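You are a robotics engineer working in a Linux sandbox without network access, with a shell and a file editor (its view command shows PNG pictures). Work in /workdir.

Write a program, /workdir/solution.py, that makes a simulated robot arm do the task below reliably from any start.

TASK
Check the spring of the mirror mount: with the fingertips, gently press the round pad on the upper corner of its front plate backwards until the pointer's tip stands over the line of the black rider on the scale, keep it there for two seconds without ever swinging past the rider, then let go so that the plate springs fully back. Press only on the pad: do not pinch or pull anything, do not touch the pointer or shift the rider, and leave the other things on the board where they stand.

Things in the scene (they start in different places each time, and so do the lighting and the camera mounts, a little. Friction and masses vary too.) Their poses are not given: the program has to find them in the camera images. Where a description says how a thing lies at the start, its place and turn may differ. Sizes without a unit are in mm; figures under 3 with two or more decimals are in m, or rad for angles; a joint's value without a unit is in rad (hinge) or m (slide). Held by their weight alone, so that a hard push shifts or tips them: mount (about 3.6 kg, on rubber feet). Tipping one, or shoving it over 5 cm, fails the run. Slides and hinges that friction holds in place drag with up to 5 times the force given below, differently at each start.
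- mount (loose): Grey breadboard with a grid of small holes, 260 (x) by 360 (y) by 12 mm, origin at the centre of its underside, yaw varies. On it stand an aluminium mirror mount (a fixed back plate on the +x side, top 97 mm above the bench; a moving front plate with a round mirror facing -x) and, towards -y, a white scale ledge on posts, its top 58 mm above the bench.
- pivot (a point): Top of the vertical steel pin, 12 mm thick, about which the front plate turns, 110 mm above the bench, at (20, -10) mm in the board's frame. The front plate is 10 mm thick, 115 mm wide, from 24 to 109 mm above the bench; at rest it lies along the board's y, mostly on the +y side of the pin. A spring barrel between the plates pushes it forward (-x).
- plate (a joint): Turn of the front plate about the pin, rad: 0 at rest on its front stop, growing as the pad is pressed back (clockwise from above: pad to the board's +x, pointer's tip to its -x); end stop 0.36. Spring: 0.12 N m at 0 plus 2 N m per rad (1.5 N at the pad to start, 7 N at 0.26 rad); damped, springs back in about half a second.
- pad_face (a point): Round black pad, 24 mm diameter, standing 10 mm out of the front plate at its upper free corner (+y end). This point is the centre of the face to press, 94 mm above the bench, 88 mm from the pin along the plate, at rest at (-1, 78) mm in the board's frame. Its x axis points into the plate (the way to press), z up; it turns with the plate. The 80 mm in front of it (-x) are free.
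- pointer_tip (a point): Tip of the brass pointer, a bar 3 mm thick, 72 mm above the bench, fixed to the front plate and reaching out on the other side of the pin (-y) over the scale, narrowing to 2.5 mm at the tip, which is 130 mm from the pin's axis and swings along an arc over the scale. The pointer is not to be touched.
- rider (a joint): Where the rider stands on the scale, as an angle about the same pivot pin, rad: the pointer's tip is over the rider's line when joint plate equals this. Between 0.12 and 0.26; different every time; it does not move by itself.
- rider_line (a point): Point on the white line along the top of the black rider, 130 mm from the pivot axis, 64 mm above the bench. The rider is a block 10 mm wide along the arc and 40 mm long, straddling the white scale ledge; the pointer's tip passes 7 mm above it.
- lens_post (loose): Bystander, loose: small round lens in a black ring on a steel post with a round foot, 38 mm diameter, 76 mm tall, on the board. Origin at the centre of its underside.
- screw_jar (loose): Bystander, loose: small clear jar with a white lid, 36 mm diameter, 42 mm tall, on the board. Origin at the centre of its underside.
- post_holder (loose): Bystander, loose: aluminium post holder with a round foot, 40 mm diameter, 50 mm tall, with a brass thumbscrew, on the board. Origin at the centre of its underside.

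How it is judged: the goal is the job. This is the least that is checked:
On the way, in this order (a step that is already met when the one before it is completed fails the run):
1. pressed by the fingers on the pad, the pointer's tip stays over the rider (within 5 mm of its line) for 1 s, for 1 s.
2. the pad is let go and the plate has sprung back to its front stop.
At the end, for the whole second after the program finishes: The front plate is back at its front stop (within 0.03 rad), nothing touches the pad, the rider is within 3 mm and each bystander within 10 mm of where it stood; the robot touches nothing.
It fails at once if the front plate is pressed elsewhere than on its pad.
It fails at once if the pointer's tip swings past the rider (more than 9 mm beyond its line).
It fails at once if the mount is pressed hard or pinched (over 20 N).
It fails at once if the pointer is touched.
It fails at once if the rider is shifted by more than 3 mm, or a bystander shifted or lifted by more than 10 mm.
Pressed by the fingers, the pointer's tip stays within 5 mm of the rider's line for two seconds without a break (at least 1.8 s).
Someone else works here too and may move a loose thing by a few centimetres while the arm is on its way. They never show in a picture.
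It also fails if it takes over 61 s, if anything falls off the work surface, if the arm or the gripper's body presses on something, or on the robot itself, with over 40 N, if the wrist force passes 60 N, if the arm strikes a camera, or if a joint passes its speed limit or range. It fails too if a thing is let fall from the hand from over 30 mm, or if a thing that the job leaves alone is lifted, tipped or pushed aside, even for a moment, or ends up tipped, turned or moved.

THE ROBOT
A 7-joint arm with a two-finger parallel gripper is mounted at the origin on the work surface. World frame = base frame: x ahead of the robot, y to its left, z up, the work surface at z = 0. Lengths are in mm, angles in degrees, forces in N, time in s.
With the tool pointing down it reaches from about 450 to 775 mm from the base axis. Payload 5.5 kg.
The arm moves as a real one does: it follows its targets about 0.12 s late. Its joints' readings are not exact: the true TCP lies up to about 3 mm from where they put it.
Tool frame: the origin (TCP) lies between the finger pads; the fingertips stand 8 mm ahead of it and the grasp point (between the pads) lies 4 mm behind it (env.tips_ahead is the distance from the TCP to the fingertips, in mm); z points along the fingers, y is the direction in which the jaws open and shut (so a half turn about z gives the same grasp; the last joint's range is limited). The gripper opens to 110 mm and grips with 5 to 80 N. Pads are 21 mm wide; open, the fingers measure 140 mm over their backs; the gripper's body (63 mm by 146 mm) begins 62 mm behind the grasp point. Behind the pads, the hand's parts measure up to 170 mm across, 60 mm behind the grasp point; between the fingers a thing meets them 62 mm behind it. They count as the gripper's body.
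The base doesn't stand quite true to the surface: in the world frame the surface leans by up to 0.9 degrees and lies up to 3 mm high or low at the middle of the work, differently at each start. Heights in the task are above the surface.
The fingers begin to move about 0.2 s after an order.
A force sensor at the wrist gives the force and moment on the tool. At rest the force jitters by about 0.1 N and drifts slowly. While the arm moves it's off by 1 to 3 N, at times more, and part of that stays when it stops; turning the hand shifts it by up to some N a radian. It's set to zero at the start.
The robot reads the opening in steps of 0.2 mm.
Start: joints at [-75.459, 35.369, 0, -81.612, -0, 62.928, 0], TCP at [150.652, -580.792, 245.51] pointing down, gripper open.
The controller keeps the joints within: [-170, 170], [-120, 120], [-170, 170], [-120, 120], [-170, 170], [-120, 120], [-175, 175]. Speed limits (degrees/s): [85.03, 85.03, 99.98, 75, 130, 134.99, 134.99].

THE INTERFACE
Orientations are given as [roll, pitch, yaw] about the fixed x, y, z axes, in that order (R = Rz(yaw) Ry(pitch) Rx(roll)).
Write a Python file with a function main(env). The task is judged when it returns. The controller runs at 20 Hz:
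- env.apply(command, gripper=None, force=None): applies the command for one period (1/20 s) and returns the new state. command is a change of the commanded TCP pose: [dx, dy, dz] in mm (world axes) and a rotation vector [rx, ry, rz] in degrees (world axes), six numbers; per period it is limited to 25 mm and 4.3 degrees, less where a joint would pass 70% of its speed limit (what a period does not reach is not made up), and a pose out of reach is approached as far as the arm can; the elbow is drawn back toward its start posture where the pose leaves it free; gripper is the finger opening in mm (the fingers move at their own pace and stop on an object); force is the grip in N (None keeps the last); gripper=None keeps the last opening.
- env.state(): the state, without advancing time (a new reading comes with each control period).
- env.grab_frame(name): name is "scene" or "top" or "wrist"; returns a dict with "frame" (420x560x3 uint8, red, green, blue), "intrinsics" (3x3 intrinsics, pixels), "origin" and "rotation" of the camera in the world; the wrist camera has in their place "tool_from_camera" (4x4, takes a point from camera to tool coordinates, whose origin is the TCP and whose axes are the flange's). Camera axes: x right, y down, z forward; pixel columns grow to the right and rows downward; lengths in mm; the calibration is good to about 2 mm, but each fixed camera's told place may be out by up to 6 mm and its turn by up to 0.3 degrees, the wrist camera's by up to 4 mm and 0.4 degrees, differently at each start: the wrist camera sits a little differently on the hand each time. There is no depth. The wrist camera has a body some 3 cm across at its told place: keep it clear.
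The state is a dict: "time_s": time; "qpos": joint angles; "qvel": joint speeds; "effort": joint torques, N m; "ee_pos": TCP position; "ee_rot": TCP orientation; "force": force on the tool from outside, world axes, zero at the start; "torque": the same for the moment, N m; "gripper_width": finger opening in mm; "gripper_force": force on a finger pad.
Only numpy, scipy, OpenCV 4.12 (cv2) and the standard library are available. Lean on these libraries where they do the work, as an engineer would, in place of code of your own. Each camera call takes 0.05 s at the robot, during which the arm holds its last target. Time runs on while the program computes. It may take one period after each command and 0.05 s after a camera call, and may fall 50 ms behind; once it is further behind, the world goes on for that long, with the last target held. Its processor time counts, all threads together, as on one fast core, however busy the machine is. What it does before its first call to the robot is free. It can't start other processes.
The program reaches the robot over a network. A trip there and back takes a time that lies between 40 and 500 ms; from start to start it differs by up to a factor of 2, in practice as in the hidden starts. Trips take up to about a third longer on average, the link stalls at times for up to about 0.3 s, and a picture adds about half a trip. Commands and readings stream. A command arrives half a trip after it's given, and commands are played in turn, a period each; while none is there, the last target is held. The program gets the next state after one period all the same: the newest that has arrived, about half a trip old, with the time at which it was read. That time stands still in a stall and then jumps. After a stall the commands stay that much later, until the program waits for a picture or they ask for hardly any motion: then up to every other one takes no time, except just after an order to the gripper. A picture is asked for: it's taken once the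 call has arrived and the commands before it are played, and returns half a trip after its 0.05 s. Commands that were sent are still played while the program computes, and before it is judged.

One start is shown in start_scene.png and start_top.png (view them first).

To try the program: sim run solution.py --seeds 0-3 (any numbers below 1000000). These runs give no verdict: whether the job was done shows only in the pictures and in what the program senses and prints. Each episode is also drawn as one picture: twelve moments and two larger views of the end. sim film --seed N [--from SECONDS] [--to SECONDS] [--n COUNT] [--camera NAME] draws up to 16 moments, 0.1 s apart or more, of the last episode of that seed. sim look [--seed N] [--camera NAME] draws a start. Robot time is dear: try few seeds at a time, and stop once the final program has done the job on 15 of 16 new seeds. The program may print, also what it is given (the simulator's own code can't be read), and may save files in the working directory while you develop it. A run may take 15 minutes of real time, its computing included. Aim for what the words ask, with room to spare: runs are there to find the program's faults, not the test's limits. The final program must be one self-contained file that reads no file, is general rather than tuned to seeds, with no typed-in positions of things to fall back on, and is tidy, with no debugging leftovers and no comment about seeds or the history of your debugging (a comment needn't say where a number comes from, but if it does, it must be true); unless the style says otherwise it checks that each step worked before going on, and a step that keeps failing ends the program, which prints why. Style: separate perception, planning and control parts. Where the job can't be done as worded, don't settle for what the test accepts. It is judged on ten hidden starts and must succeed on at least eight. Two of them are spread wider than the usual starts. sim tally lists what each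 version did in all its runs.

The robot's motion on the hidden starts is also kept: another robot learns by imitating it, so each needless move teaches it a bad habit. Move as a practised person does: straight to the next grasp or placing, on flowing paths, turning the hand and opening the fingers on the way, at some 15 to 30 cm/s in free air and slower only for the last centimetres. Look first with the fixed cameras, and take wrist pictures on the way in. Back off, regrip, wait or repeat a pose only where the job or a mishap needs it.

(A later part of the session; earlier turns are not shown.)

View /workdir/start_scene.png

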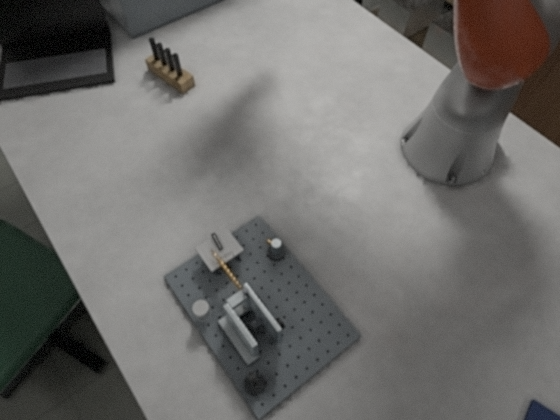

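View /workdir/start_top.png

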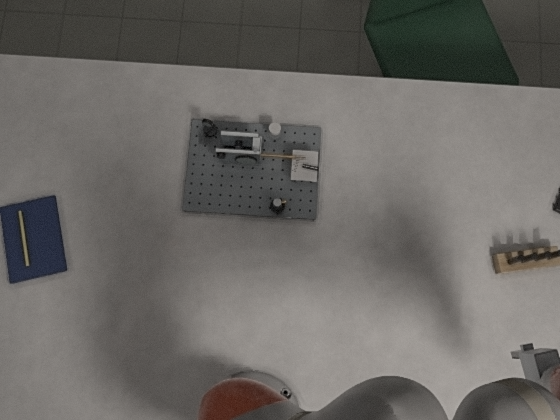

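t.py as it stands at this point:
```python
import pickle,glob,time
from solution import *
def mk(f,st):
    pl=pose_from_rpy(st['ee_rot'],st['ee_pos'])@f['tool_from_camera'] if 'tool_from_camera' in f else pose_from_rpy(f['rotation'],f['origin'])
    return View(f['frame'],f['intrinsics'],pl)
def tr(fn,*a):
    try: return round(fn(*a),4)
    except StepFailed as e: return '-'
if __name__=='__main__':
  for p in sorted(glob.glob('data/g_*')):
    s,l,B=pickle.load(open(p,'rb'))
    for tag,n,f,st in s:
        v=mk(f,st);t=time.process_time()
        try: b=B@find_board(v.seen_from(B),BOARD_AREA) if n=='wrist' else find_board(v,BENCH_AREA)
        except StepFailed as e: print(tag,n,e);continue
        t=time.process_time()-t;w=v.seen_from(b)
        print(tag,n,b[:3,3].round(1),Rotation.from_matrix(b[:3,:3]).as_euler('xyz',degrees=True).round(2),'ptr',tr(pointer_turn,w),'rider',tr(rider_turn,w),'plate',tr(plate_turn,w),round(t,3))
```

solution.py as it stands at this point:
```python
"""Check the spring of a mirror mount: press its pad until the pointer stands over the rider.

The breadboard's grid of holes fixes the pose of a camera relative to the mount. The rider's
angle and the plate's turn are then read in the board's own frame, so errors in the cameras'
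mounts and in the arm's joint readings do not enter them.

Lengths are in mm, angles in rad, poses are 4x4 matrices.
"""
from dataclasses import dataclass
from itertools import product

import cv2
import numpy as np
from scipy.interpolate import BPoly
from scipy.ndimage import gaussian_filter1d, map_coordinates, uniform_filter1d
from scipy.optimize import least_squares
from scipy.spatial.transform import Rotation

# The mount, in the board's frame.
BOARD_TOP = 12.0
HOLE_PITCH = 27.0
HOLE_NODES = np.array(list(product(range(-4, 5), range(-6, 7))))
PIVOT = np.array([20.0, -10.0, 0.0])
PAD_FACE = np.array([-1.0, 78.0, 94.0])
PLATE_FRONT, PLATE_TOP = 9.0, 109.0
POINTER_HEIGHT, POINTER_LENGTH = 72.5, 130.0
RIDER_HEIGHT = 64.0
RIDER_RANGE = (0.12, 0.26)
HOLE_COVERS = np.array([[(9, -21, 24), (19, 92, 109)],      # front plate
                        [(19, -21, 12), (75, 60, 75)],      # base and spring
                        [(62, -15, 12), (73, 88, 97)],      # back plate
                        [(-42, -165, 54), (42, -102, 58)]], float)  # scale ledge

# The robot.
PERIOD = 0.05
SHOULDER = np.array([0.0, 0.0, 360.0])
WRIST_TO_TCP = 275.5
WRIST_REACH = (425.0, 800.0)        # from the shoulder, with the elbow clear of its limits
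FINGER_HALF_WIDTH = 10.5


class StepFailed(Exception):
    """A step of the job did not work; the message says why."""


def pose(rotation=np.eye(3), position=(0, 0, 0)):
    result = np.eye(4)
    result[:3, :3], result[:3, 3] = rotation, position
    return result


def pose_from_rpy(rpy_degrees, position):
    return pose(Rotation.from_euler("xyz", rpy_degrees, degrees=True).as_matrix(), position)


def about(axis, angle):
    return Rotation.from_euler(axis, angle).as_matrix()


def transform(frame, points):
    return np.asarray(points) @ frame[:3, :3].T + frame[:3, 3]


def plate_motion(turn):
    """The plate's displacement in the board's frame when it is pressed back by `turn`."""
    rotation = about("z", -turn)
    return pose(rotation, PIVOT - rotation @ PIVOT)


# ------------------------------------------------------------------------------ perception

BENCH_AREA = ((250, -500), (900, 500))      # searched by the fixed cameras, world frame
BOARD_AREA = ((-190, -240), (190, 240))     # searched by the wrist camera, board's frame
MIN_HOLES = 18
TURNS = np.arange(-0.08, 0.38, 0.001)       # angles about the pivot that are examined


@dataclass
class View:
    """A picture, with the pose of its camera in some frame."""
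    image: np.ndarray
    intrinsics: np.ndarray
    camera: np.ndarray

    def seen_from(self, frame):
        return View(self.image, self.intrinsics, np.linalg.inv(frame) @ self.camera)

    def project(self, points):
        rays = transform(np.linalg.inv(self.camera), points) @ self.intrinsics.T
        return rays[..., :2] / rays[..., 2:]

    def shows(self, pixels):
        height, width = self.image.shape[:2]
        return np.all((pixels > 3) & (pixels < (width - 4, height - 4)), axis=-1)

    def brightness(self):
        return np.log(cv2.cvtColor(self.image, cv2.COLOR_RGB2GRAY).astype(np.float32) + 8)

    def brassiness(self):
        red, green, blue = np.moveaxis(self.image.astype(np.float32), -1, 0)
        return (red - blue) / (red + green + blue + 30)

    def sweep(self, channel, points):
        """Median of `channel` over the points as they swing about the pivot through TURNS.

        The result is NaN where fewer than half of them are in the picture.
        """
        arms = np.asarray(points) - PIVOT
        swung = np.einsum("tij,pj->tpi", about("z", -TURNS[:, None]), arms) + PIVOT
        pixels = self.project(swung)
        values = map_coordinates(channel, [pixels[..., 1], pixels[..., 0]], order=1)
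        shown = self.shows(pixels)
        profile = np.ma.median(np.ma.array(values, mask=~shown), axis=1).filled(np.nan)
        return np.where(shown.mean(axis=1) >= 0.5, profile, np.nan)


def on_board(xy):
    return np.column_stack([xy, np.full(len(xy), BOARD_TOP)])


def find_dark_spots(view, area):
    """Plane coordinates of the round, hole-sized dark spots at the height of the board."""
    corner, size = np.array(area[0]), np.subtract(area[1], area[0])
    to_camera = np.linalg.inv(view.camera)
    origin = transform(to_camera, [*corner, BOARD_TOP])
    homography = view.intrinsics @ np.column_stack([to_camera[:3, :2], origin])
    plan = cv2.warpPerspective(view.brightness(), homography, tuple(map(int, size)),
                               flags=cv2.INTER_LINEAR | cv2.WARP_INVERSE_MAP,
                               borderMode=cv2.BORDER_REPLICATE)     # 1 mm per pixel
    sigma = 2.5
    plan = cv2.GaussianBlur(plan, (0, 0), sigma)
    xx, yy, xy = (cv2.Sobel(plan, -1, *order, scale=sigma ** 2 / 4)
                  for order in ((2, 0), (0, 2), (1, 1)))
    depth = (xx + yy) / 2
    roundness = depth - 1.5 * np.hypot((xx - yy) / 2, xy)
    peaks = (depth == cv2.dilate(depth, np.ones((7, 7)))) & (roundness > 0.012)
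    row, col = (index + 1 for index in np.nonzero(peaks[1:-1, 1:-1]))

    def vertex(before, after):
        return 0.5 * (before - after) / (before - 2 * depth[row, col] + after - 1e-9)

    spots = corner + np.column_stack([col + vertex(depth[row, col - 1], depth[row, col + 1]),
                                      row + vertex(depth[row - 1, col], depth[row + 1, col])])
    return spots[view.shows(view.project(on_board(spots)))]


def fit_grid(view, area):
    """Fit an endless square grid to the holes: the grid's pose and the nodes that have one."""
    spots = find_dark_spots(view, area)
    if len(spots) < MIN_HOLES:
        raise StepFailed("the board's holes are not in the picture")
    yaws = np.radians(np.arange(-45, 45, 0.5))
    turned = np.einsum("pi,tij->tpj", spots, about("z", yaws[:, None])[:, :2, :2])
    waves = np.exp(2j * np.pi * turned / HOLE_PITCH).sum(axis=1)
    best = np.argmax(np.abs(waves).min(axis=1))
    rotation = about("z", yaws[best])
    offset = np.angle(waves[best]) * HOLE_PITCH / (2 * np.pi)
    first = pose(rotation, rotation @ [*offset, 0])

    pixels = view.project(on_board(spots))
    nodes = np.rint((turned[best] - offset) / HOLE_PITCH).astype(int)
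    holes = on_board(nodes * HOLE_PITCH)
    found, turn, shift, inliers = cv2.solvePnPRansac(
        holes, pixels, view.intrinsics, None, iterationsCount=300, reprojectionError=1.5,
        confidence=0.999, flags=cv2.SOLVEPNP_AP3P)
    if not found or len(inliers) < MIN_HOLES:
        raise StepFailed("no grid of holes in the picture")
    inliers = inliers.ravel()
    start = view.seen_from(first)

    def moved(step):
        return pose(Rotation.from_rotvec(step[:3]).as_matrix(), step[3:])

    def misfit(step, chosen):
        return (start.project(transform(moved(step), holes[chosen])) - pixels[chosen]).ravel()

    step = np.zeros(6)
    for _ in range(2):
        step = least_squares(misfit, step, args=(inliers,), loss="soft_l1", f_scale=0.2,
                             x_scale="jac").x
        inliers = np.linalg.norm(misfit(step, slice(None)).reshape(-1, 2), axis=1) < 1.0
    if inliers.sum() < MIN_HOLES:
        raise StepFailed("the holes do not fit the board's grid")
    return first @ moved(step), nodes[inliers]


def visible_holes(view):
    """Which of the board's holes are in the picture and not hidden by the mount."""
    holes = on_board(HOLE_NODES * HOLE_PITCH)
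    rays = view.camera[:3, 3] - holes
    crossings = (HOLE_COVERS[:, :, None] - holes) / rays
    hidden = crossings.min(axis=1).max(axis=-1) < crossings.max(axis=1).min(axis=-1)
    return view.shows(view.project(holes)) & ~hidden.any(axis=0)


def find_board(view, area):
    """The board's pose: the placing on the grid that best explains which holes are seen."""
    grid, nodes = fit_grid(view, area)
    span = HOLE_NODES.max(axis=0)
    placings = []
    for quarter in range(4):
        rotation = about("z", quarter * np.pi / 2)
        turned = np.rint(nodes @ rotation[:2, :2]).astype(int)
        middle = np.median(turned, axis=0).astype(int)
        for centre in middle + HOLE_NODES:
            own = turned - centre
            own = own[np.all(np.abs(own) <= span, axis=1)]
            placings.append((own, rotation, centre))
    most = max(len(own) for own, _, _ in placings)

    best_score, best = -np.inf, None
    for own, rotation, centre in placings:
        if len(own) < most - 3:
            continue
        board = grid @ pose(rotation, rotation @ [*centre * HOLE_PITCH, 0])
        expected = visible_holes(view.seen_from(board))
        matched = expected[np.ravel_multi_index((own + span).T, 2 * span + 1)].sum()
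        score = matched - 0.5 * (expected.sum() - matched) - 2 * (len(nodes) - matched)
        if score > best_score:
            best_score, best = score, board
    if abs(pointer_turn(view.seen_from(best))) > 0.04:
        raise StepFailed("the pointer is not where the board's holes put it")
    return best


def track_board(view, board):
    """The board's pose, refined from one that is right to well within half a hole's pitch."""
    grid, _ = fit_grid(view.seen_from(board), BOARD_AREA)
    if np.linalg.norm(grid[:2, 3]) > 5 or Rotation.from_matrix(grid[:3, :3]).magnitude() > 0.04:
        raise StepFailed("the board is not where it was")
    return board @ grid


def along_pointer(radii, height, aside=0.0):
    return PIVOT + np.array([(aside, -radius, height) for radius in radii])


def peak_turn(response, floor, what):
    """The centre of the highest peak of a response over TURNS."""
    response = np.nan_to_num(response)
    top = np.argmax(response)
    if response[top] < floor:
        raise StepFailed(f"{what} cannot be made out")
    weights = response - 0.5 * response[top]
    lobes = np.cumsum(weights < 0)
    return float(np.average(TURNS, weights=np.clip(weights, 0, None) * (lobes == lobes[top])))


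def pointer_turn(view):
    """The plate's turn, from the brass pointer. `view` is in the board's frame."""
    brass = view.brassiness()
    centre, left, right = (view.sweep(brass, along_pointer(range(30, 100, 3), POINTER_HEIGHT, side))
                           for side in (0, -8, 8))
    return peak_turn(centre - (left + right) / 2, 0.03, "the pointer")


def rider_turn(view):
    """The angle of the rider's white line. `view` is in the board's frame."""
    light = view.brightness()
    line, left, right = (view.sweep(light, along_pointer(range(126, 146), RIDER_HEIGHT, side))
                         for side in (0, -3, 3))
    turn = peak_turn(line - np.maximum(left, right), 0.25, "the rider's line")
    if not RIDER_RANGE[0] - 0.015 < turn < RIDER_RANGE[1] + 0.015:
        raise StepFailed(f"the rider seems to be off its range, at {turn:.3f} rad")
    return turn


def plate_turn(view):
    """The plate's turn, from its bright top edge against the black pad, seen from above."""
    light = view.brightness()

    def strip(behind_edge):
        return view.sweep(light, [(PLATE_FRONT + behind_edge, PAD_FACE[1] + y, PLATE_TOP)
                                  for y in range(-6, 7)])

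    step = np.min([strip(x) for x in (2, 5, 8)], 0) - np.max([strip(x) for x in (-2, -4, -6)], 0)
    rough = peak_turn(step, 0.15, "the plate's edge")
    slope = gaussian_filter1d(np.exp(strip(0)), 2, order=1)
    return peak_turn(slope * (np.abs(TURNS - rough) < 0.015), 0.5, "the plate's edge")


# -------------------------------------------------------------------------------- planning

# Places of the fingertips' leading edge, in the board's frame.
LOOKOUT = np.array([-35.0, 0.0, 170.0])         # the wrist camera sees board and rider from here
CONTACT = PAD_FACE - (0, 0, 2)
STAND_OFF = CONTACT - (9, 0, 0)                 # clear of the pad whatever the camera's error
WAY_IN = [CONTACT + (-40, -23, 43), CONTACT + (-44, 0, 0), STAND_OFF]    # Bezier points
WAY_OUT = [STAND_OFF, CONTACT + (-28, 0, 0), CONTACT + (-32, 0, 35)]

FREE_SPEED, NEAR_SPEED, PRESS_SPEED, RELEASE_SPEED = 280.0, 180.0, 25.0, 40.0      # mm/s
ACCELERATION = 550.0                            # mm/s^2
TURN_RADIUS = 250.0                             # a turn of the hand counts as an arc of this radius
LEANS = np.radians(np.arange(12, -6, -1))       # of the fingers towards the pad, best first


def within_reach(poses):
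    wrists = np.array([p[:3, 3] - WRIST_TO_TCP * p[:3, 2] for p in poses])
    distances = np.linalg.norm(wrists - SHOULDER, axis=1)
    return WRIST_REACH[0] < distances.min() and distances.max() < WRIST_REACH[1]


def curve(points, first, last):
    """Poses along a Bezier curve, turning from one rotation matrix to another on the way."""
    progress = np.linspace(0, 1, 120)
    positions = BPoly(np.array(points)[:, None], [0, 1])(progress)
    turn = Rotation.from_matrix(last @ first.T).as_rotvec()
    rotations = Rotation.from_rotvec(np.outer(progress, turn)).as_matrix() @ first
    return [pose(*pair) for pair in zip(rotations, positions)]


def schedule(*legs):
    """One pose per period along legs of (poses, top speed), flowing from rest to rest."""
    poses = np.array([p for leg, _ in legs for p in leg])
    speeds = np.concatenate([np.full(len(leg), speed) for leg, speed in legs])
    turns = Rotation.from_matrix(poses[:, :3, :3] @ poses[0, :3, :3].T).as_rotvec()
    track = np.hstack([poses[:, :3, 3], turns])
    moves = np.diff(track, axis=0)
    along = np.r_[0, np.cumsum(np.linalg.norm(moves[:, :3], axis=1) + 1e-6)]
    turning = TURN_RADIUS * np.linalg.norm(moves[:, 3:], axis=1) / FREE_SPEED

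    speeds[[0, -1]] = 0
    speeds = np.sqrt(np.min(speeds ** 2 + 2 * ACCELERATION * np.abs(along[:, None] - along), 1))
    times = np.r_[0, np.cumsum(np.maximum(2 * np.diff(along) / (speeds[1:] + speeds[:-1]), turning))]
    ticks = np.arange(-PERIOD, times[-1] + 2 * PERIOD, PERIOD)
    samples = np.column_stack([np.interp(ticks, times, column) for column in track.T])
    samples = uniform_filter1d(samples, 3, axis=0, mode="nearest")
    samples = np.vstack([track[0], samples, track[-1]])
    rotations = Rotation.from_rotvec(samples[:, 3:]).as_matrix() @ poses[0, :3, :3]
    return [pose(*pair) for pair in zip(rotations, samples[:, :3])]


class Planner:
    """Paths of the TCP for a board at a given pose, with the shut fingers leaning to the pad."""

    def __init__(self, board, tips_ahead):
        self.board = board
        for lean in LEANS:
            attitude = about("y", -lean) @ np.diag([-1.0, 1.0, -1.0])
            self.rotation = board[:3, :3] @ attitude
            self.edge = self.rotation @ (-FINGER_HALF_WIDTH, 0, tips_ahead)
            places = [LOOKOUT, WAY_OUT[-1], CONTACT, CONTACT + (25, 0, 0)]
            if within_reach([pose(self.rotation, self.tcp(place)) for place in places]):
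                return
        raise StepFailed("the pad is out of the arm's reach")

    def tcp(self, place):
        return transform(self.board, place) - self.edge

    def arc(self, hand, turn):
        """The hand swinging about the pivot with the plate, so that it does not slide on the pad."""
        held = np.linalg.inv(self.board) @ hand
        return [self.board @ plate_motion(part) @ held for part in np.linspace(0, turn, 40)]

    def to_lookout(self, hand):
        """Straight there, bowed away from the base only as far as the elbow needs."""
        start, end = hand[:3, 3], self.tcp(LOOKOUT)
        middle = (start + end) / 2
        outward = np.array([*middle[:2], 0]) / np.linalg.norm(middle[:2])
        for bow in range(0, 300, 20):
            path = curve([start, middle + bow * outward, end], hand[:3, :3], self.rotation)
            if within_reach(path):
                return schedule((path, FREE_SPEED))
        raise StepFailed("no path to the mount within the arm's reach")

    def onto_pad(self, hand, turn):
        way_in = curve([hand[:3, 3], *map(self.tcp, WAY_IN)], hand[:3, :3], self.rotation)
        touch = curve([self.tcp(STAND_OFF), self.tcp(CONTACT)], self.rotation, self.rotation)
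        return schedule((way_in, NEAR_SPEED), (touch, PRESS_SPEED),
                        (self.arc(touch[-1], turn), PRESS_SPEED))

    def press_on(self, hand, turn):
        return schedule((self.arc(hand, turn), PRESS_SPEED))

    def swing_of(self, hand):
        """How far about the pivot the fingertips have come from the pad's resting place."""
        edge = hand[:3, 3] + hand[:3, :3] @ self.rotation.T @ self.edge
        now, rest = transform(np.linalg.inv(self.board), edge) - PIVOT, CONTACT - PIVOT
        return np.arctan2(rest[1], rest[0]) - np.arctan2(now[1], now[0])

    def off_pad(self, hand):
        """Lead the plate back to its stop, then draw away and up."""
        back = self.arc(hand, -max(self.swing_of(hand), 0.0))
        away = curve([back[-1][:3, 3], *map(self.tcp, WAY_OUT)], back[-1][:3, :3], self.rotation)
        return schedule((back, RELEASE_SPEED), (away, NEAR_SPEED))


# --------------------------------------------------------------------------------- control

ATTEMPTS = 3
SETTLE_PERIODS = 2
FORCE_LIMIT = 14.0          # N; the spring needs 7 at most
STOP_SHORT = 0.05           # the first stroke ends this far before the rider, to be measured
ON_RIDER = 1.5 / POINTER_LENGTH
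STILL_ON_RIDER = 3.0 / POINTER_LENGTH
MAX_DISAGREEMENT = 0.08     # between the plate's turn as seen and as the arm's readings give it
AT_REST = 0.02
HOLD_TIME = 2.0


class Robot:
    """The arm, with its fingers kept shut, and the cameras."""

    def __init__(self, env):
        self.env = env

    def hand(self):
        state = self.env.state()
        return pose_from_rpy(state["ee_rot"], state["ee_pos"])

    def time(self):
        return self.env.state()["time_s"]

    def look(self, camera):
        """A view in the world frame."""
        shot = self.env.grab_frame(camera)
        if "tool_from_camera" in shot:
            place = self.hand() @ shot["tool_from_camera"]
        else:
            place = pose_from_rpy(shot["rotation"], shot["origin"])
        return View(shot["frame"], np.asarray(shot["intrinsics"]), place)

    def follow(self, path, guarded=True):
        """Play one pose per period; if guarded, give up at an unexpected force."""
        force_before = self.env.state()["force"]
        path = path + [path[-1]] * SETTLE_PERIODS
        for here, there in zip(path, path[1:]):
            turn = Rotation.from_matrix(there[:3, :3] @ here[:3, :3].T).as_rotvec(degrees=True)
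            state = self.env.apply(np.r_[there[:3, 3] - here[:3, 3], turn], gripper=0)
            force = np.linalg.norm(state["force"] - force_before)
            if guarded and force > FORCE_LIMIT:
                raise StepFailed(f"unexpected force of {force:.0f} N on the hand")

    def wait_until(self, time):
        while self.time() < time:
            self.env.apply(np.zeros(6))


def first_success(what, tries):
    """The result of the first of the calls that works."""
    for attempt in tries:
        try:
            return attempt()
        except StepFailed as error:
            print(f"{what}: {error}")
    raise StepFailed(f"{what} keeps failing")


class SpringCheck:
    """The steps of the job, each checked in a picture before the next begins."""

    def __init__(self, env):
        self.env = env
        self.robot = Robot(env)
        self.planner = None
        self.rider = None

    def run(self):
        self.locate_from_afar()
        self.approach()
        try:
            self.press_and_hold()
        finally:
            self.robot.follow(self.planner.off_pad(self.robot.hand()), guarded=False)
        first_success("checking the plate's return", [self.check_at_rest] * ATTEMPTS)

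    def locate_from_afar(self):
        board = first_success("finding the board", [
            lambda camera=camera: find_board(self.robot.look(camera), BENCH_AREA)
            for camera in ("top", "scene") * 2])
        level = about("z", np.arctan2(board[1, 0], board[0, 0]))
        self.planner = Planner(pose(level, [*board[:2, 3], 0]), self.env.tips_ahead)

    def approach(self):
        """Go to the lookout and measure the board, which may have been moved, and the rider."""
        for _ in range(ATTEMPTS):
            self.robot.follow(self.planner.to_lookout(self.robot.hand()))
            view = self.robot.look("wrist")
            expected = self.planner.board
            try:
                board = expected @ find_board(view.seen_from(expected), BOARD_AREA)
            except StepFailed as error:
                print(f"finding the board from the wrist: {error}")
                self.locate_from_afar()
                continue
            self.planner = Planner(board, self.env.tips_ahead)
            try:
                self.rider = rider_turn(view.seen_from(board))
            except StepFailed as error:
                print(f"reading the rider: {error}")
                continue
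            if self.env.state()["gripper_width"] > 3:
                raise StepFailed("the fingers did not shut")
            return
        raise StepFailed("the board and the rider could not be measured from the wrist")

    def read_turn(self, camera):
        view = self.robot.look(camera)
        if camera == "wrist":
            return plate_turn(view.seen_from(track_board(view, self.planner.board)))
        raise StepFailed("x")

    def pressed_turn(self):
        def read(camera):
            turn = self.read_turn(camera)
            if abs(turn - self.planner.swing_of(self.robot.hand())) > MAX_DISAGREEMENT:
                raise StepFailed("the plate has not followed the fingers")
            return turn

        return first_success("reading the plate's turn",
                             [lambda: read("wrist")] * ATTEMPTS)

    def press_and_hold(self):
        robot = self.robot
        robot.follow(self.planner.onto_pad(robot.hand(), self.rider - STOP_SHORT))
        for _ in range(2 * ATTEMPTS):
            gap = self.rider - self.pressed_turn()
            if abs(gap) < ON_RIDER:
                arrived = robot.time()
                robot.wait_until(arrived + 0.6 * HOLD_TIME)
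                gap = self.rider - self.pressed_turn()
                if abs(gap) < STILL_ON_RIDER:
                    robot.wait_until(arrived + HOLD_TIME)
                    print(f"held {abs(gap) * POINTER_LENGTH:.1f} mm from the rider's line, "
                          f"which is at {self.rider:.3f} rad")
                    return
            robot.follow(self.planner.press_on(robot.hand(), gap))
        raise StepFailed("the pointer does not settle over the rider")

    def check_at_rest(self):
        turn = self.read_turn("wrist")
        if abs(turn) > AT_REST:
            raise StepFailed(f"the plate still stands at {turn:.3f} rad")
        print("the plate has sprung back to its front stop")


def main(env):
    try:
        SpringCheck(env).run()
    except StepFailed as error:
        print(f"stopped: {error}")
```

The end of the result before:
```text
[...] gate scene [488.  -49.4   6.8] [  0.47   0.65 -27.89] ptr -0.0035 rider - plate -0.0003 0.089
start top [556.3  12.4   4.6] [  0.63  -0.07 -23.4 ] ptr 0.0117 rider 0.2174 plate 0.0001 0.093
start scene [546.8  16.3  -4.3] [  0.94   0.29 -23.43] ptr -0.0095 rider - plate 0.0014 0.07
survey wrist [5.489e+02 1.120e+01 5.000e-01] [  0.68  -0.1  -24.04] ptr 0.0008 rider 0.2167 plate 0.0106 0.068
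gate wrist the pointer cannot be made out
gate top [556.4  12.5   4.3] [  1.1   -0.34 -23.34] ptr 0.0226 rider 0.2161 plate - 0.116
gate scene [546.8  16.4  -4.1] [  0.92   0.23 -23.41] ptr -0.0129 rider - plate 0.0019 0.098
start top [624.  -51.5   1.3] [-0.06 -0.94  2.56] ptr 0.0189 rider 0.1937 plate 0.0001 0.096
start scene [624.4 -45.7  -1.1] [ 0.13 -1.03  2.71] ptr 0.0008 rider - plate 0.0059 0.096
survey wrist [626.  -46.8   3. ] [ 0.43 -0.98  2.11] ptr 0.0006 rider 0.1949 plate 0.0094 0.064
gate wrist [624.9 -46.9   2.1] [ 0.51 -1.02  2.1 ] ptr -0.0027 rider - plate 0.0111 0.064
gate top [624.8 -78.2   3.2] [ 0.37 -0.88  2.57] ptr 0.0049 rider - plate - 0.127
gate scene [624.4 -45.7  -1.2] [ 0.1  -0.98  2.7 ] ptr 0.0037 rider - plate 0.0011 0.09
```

```bash
cd /workdir; python3 - <<'E'
s=open('solution.py').read()
a=s.index('    def sweep(self');b=s.index('def on_board')
s=s[:a]+'''    def sweep(self, channel, points):
        """Values of `channel` at the points as they swing about the pivot: one row per turn.

        Values outside the picture are masked.
        """
        swung = (np.reshape(points, (-1, 3)) - PIVOT) @ about("z", TURNS[:, None]) + PIVOT
        pixels = self.project(swung).astype(np.float32)
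        values = cv2.remap(channel, pixels, None, cv2.INTER_LINEAR)
        return np.ma.array(values, mask=~self.shows(pixels)).reshape(-1, *np.shape(points)[:-1])


'''+s[b:]
a=s.index('def along_pointer');b=s.index('# ------',a)
s=s[:a]+'''def radial_profiles(view, channel, radii, height, flank):
    """For each turn, the median of `channel` on the pointer's ray and on a line to either side."""
    lines = PIVOT + [[(side, -radius, height) for radius in radii] for side in (0, -flank, flank)]
    values = view.sweep(channel, lines)
    mostly_hidden = values.count(axis=2) < len(radii) / 2
    return np.ma.masked_where(mostly_hidden, np.ma.median(values, axis=2)).filled(np.nan).T


def peak_turn(response, floor, what):
    """The centre of the highest peak of a response over TURNS."""
    response = np.nan_to_num(response)
    top = np.argmax(response)
    if response[top] <= floor:
        raise StepFailed(f"{what} cannot be made out")
    weights = response - 0.6 * response[top]
    lobes = np.cumsum(weights < 0)
    return float(np.average(TURNS, weights=np.clip(weights, 0, None) * (lobes == lobes[top])))


def pointer_turn(view):
    """The plate's turn, roughly, from the brass pointer. `view` is in the board's frame."""
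    bar, left, right = radial_profiles(view, view.brassiness(), range(30, 100, 3), POINTER_HEIGHT, 8)
    return peak_turn(bar - (left + right) / 2, 0.03, "the pointer")


def rider_turn(view):
    """The angle of the rider's white line. `view` is in the board's frame."""
    line, left, right = radial_profiles(view, view.brightness(), range(126, 146), RIDER_HEIGHT, 3)
    turn = peak_turn(line - np.maximum(left, right), 0.25, "the rider's line")
    if not RIDER_RANGE[0] - 0.015 < turn < RIDER_RANGE[1] + 0.015:
        raise StepFailed(f"the rider seems to be off its range, at {turn:.3f} rad")
    return turn


def plate_turn(view):
    """The plate's turn: that at which the long edges of its top line up best with the model's.

    Only their direction counts, so it does not matter which side of a chamfer catches the light.
    """
    across = np.arange(PLATE_FRONT - 2, PLATE_BACK + 2, 0.35)
    top = [[(x, y, PLATE_TOP) for y in np.linspace(0, 88, 30)] for x in across]
    slopes = np.diff(view.sweep(view.brightness(), top).filled(np.nan), axis=1)
    slopes = np.clip(np.nan_to_num(slopes), -0.15, 0.15)
    sharpness = np.sum(slopes.mean(axis=2) ** 2, axis=1)
    return peak_turn(sharpness, 4 * np.median(sharpness), "the plate's top")


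'''+s[b:]
s=s.replace('PLATE_FRONT, PLATE_TOP = 9.0, 109.0','PLATE_FRONT, PLATE_BACK, PLATE_TOP = 9.0, 19.0, 109.0').replace('0.38, 0.001)','0.38, 0.002)').replace('gaussian_filter1d, map_coordinates, ','')
a=s.index('    def read_turn');b=s.index('    def press_and_hold')
s=s[:a]+'''    def read_turn(self):
        view = self.robot.look("wrist")
        return plate_turn(view.seen_from(track_board(view, self.planner.board)))

    def read_gap(self):
        """The turn that the pressed plate still lacks to put the pointer over the rider."""
        def read():
            turn = self.read_turn()
            if abs(turn - self.planner.swing_of(self.robot.hand())) > MAX_DISAGREEMENT:
                raise StepFailed("the plate has not followed the fingers")
            return self.rider - turn

        return first_success("reading the plate's turn", [read] * ATTEMPTS)

'''+s[b:]
s=s.replace('self.rider - self.pressed_turn()','self.read_gap()').replace('self.read_turn("wrist")','self.read_turn()')
open('solution.py','w').write(s)
E
sed -i 's/except StepFailed as e: print(tag,n,e);continue/except StepFailed as e: print(tag,n,e);b=track_board(v,b)/' t.py; python3 t.py | grep wrist
cat > mkdev.sh <<'X'
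{ sed 's/^def main(env)/def real_main(env)/' solution.py; cat <<'E'

import pickle
class Spy:
    def __init__(s,env): s.e=env;s.tips_ahead=env.tips_ahead;s.shots=[];s.log=[]
    def state(s): return s.e.state()
    def apply(s,c,**k):
        st=s.e.apply(c,**k);s.log.append((np.array(c),st));return st
    def grab_frame(s,n):
        f=s.e.grab_frame(n);s.shots.append((len(s.log),n,f,s.e.state()));return f
def main(env):
    spy=Spy(env);job=SpringCheck(spy)
    rt=job.read_turn
    def read_turn():
        t=rt();print('t=%.2f turn %.4f swing %.4f rider %.4f F %s'%(env.state()['time_s'],t,job.planner.swing_of(job.robot.hand()),job.rider,env.state()['force'].round(1)));return t
    job.read_turn=read_turn
    la=job.locate_from_afar
    def loc():
        la();print('afar',job.planner.board[:3,3].round(1))
    job.locate_from_afar=loc
    try: job.run()
    except StepFailed as e: print('stopped',e)
    B=job.planner.board;print('board',B[:3,3].round(1),'yaw %.1f'%np.degrees(np.arctan2(B[1,0],B[0,0])),'lean %.0f'%np.degrees(np.arccos(-job.planner.rotation[2,2])))
    pickle.dump((spy.shots,spy.log,B,job.rider),open('/workdir/data/r_%d_%d.pkl'%(B[0,3],B[1,3]),'wb'))
E
} > dev.py
X
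sh mkdev.sh
```

```text
survey wrist [499.4  -6.4   2.2] [0.14 0.4  7.6 ] ptr -0.0016 rider 0.1545 plate -0.005 0.049
gate wrist the pointer cannot be made out
gate wrist [498.5  -6.2   1.6] [0.29 0.53 7.59] ptr - rider - plate 0.0006 0.074
survey wrist [494.1 -48.3   5.4] [ 9.000e-01  1.000e-02 -2.804e+01] ptr -0.0005 rider 0.197 plate 0.0007 0.047
gate wrist the pointer cannot be made out
gate wrist [492.9 -48.    4.2] [  0.98   0.15 -28.06] ptr - rider - plate -0.0008 0.074
survey wrist [5.489e+02 1.120e+01 5.000e-01] [  0.68  -0.1  -24.04] ptr 0.0017 rider 0.2169 plate -0.0026 0.045
gate wrist the pointer cannot be made out
gate wrist [5.472e+02 1.210e+01 1.000e-01] [  0.78  -0.04 -24.09] ptr - rider - plate -0.0055 0.085
survey wrist [626.  -46.8   3. ] [ 0.43 -0.98  2.11] ptr 0.0 rider 0.1949 plate 0.001 0.05
gate wrist [624.9 -46.9   2.1] [ 0.51 -1.02  2.1 ] ptr -0.0029 rider - plate 0.0038 0.05
```

```bash
cd /workdir; sim run dev.py --seeds 0-3
```

```text
seed 0: ran (12.06 s, 0.16 s of it while the program computed)
  peaks (forces smoothed over 0.04 s; joint_speed as a share of its limit): {'wrist_N': 6.43, 'joint_speed': 0.44}
  printed:
    afar [498.1 -47.8   0. ]
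    t=6.08 turn 0.1272 swing 0.1442 rider 0.1974 F [-5.4  3.4  0.2]
    t=7.02 turn 0.1983 swing 0.2135 rider 0.1974 F [-6.   5.3  0.3]
    t=8.53 turn 0.1985 swing 0.2136 rider 0.1974 F [-6.   5.3  0.3]
    held 0.1 mm from the rider's line, which is at 0.197 rad
    t=10.69 turn -0.0026 swing -0.3055 rider 0.1974 F [-3.2 -0.7 -0.2]
    the plate has sprung back to its front stop
    board [493.5 -48.5   5.1] yaw -28.1 lean 8
seed 1: ran (12.05 s, 0.34 s of it while the program computed)
  peaks (forces smoothed over 0.04 s; joint_speed as a share of its limit): {'wrist_N': 5.46, 'joint_speed': 0.39}
  printed:
    afar [494.3   2.2   0. ]
    t=6.09 turn 0.0894 swing 0.1018 rider 0.1545 F [-3.   4.8  1.3]
    t=7.03 turn 0.1520 swing 0.1657 rider 0.1545 F [-4.1  4.8  1.9]
    t=8.57 turn 0.1528 swing 0.1657 rider 0.1545 F [-3.9  4.5  1.7]
    held 0.2 mm from the rider's line, which is at 0.154 rad
    t=10.69 turn -0.0010 swing -0.3052 rider 0.1545 F [0.7 3.7 0.3]
    the plate has sprung back to its front stop
    board [499.2  -6.7   2.2] yaw 7.6 lean 6
seed 2: ran (12.65 s, 0.06 s of it while the program computed)
  peaks (forces smoothed over 0.04 s; joint_speed as a share of its limit): {'wrist_N': 6.87, 'joint_speed': 0.45}
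  printed:
    afar [556.3  12.4   0. ]
    t=6.52 turn 0.1429 swing 0.1616 rider 0.2148 F [-3.5  4.4  0.5]
    t=7.45 turn 0.2131 swing 0.2323 rider 0.2148 F [-4.1  6.3  0.4]
    t=8.93 turn 0.2128 swing 0.2323 rider 0.2148 F [-3.7  6.5  0.4]
    held 0.2 mm from the rider's line, which is at 0.215 rad
    t=11.23 turn -0.0022 swing -0.3058 rider 0.2148 F [-0.2  0.9  0.1]
    the plate has sprung back to its front stop
    board [5.483e+02 1.140e+01 4.000e-01] yaw -24.1 lean 12
seed 3: ran (12.15 s, 0.17 s of it while the program computed)
  peaks (forces smoothed over 0.04 s; joint_speed as a share of its limit): {'wrist_N': 7.22, 'joint_speed': 0.4}
  printed:
    afar [624.  -51.5   0. ]
    t=6.31 turn 0.1562 swing 0.1418 rider 0.1949 F [-6.3  2.   2.6]
    t=7.14 turn 0.1950 swing 0.1800 rider 0.1949 F [-7.3  2.   2.5]
    t=8.68 turn 0.1951 swing 0.1800 rider 0.1949 F [-7.2  2.   2.5]
    held 0.0 mm from the rider's line, which is at 0.195 rad
    t=10.79 turn 0.0022 swing -0.3051 rider 0.1949 F [-1.2  0.2 -0.6]
    the plate has sprung back to its front stop
    board [625.7 -47.2   2.8] yaw 2.1 lean 13
seed 0 drawn, picture: /workdir/pics/film_9_0.png
seed 1 drawn, picture: /workdir/pics/film_9_1.png
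seed 2 drawn, picture: /workdir/pics/film_9_2.png
seed 3 drawn, picture: /workdir/pics/film_9_3.png
4 run
```

```bash
cd /workdir; sim film --seed 2 --from 5.5 --to 10.5 --n 12 --camera top; python3 -c "
import pickle,glob,cv2,numpy as np
rows=[]
for p in sorted(glob.glob('data/r_*')):
  s,l,B,r=pickle.load(open(p,'rb'));rows.append(np.hstack([s[i][2]['frame'][...,::-1] for i in (1,2,4,5)]))
cv2.imwrite('z.png',np.vstack(rows))"
```

View /workdir/z.png

View /workdir/pics/film_9_2.png

```text
picture: /workdir/pics/part_0_2.png
```

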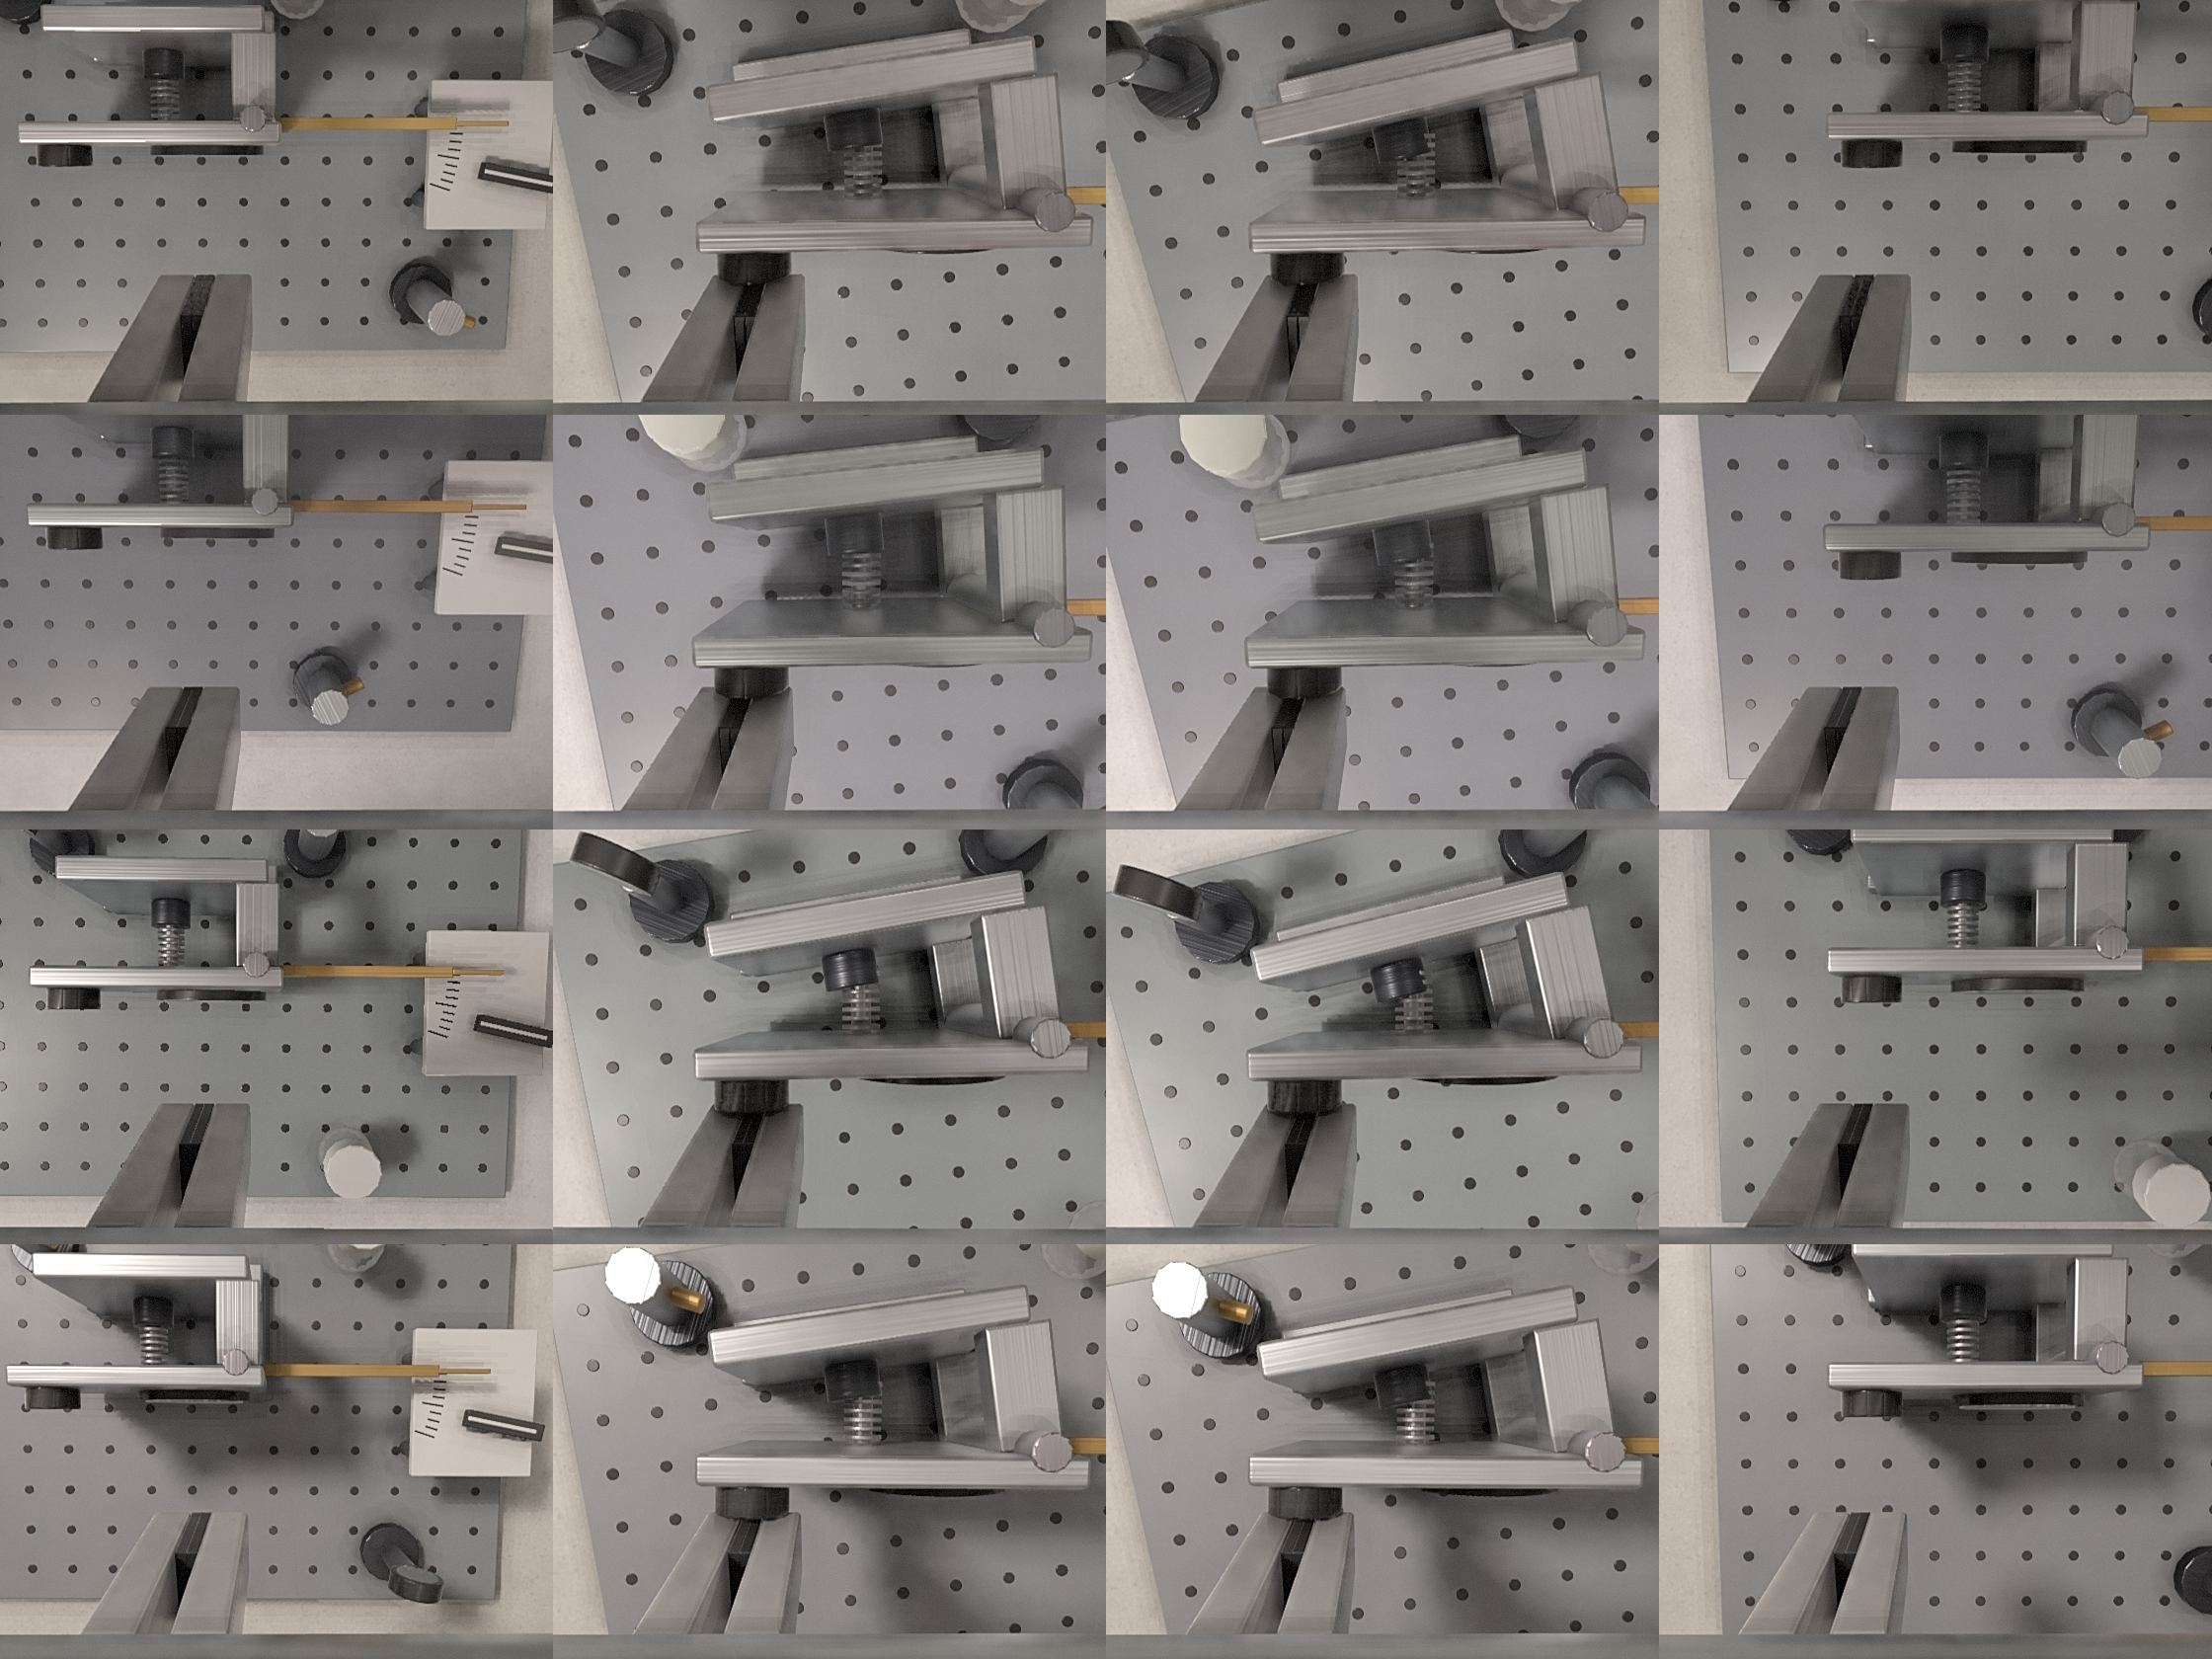

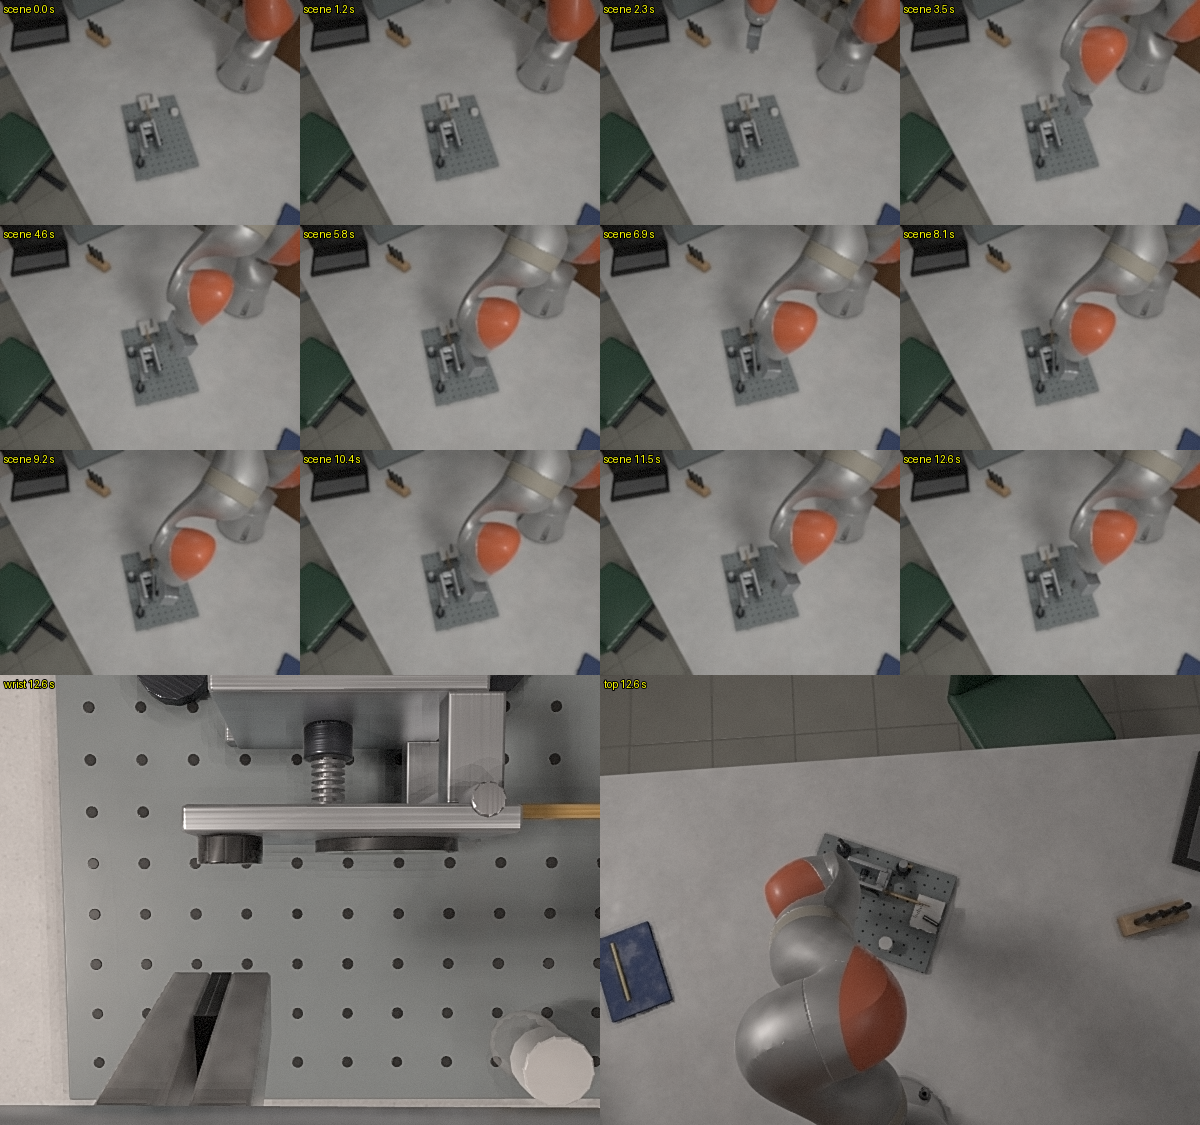

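```bash
cd /workdir; for s in 0 1 2 3; do sim film --seed $s --from 8.2 --to 8.3 --n 1 --camera top; done; python3 -c "
import cv2,glob
for f in sorted(glob.glob('pics/part*')): print(f,cv2.imread(f).shape)"
```

View /workdir/pics/part_0_2.png

```text
picture: /workdir/pics/part_1_0.png
picture: /workdir/pics/part_2_1.png
picture: /workdir/pics/part_3_2.png
picture: /workdir/pics/part_4_3.png
pics/part_0_2.png (675, 1200, 3)
pics/part_1_0.png (450, 1200, 3)
pics/part_2_1.png (450, 1200, 3)
pics/part_3_2.png (450, 1200, 3)
pics/part_4_3.png (450, 1200, 3)
```

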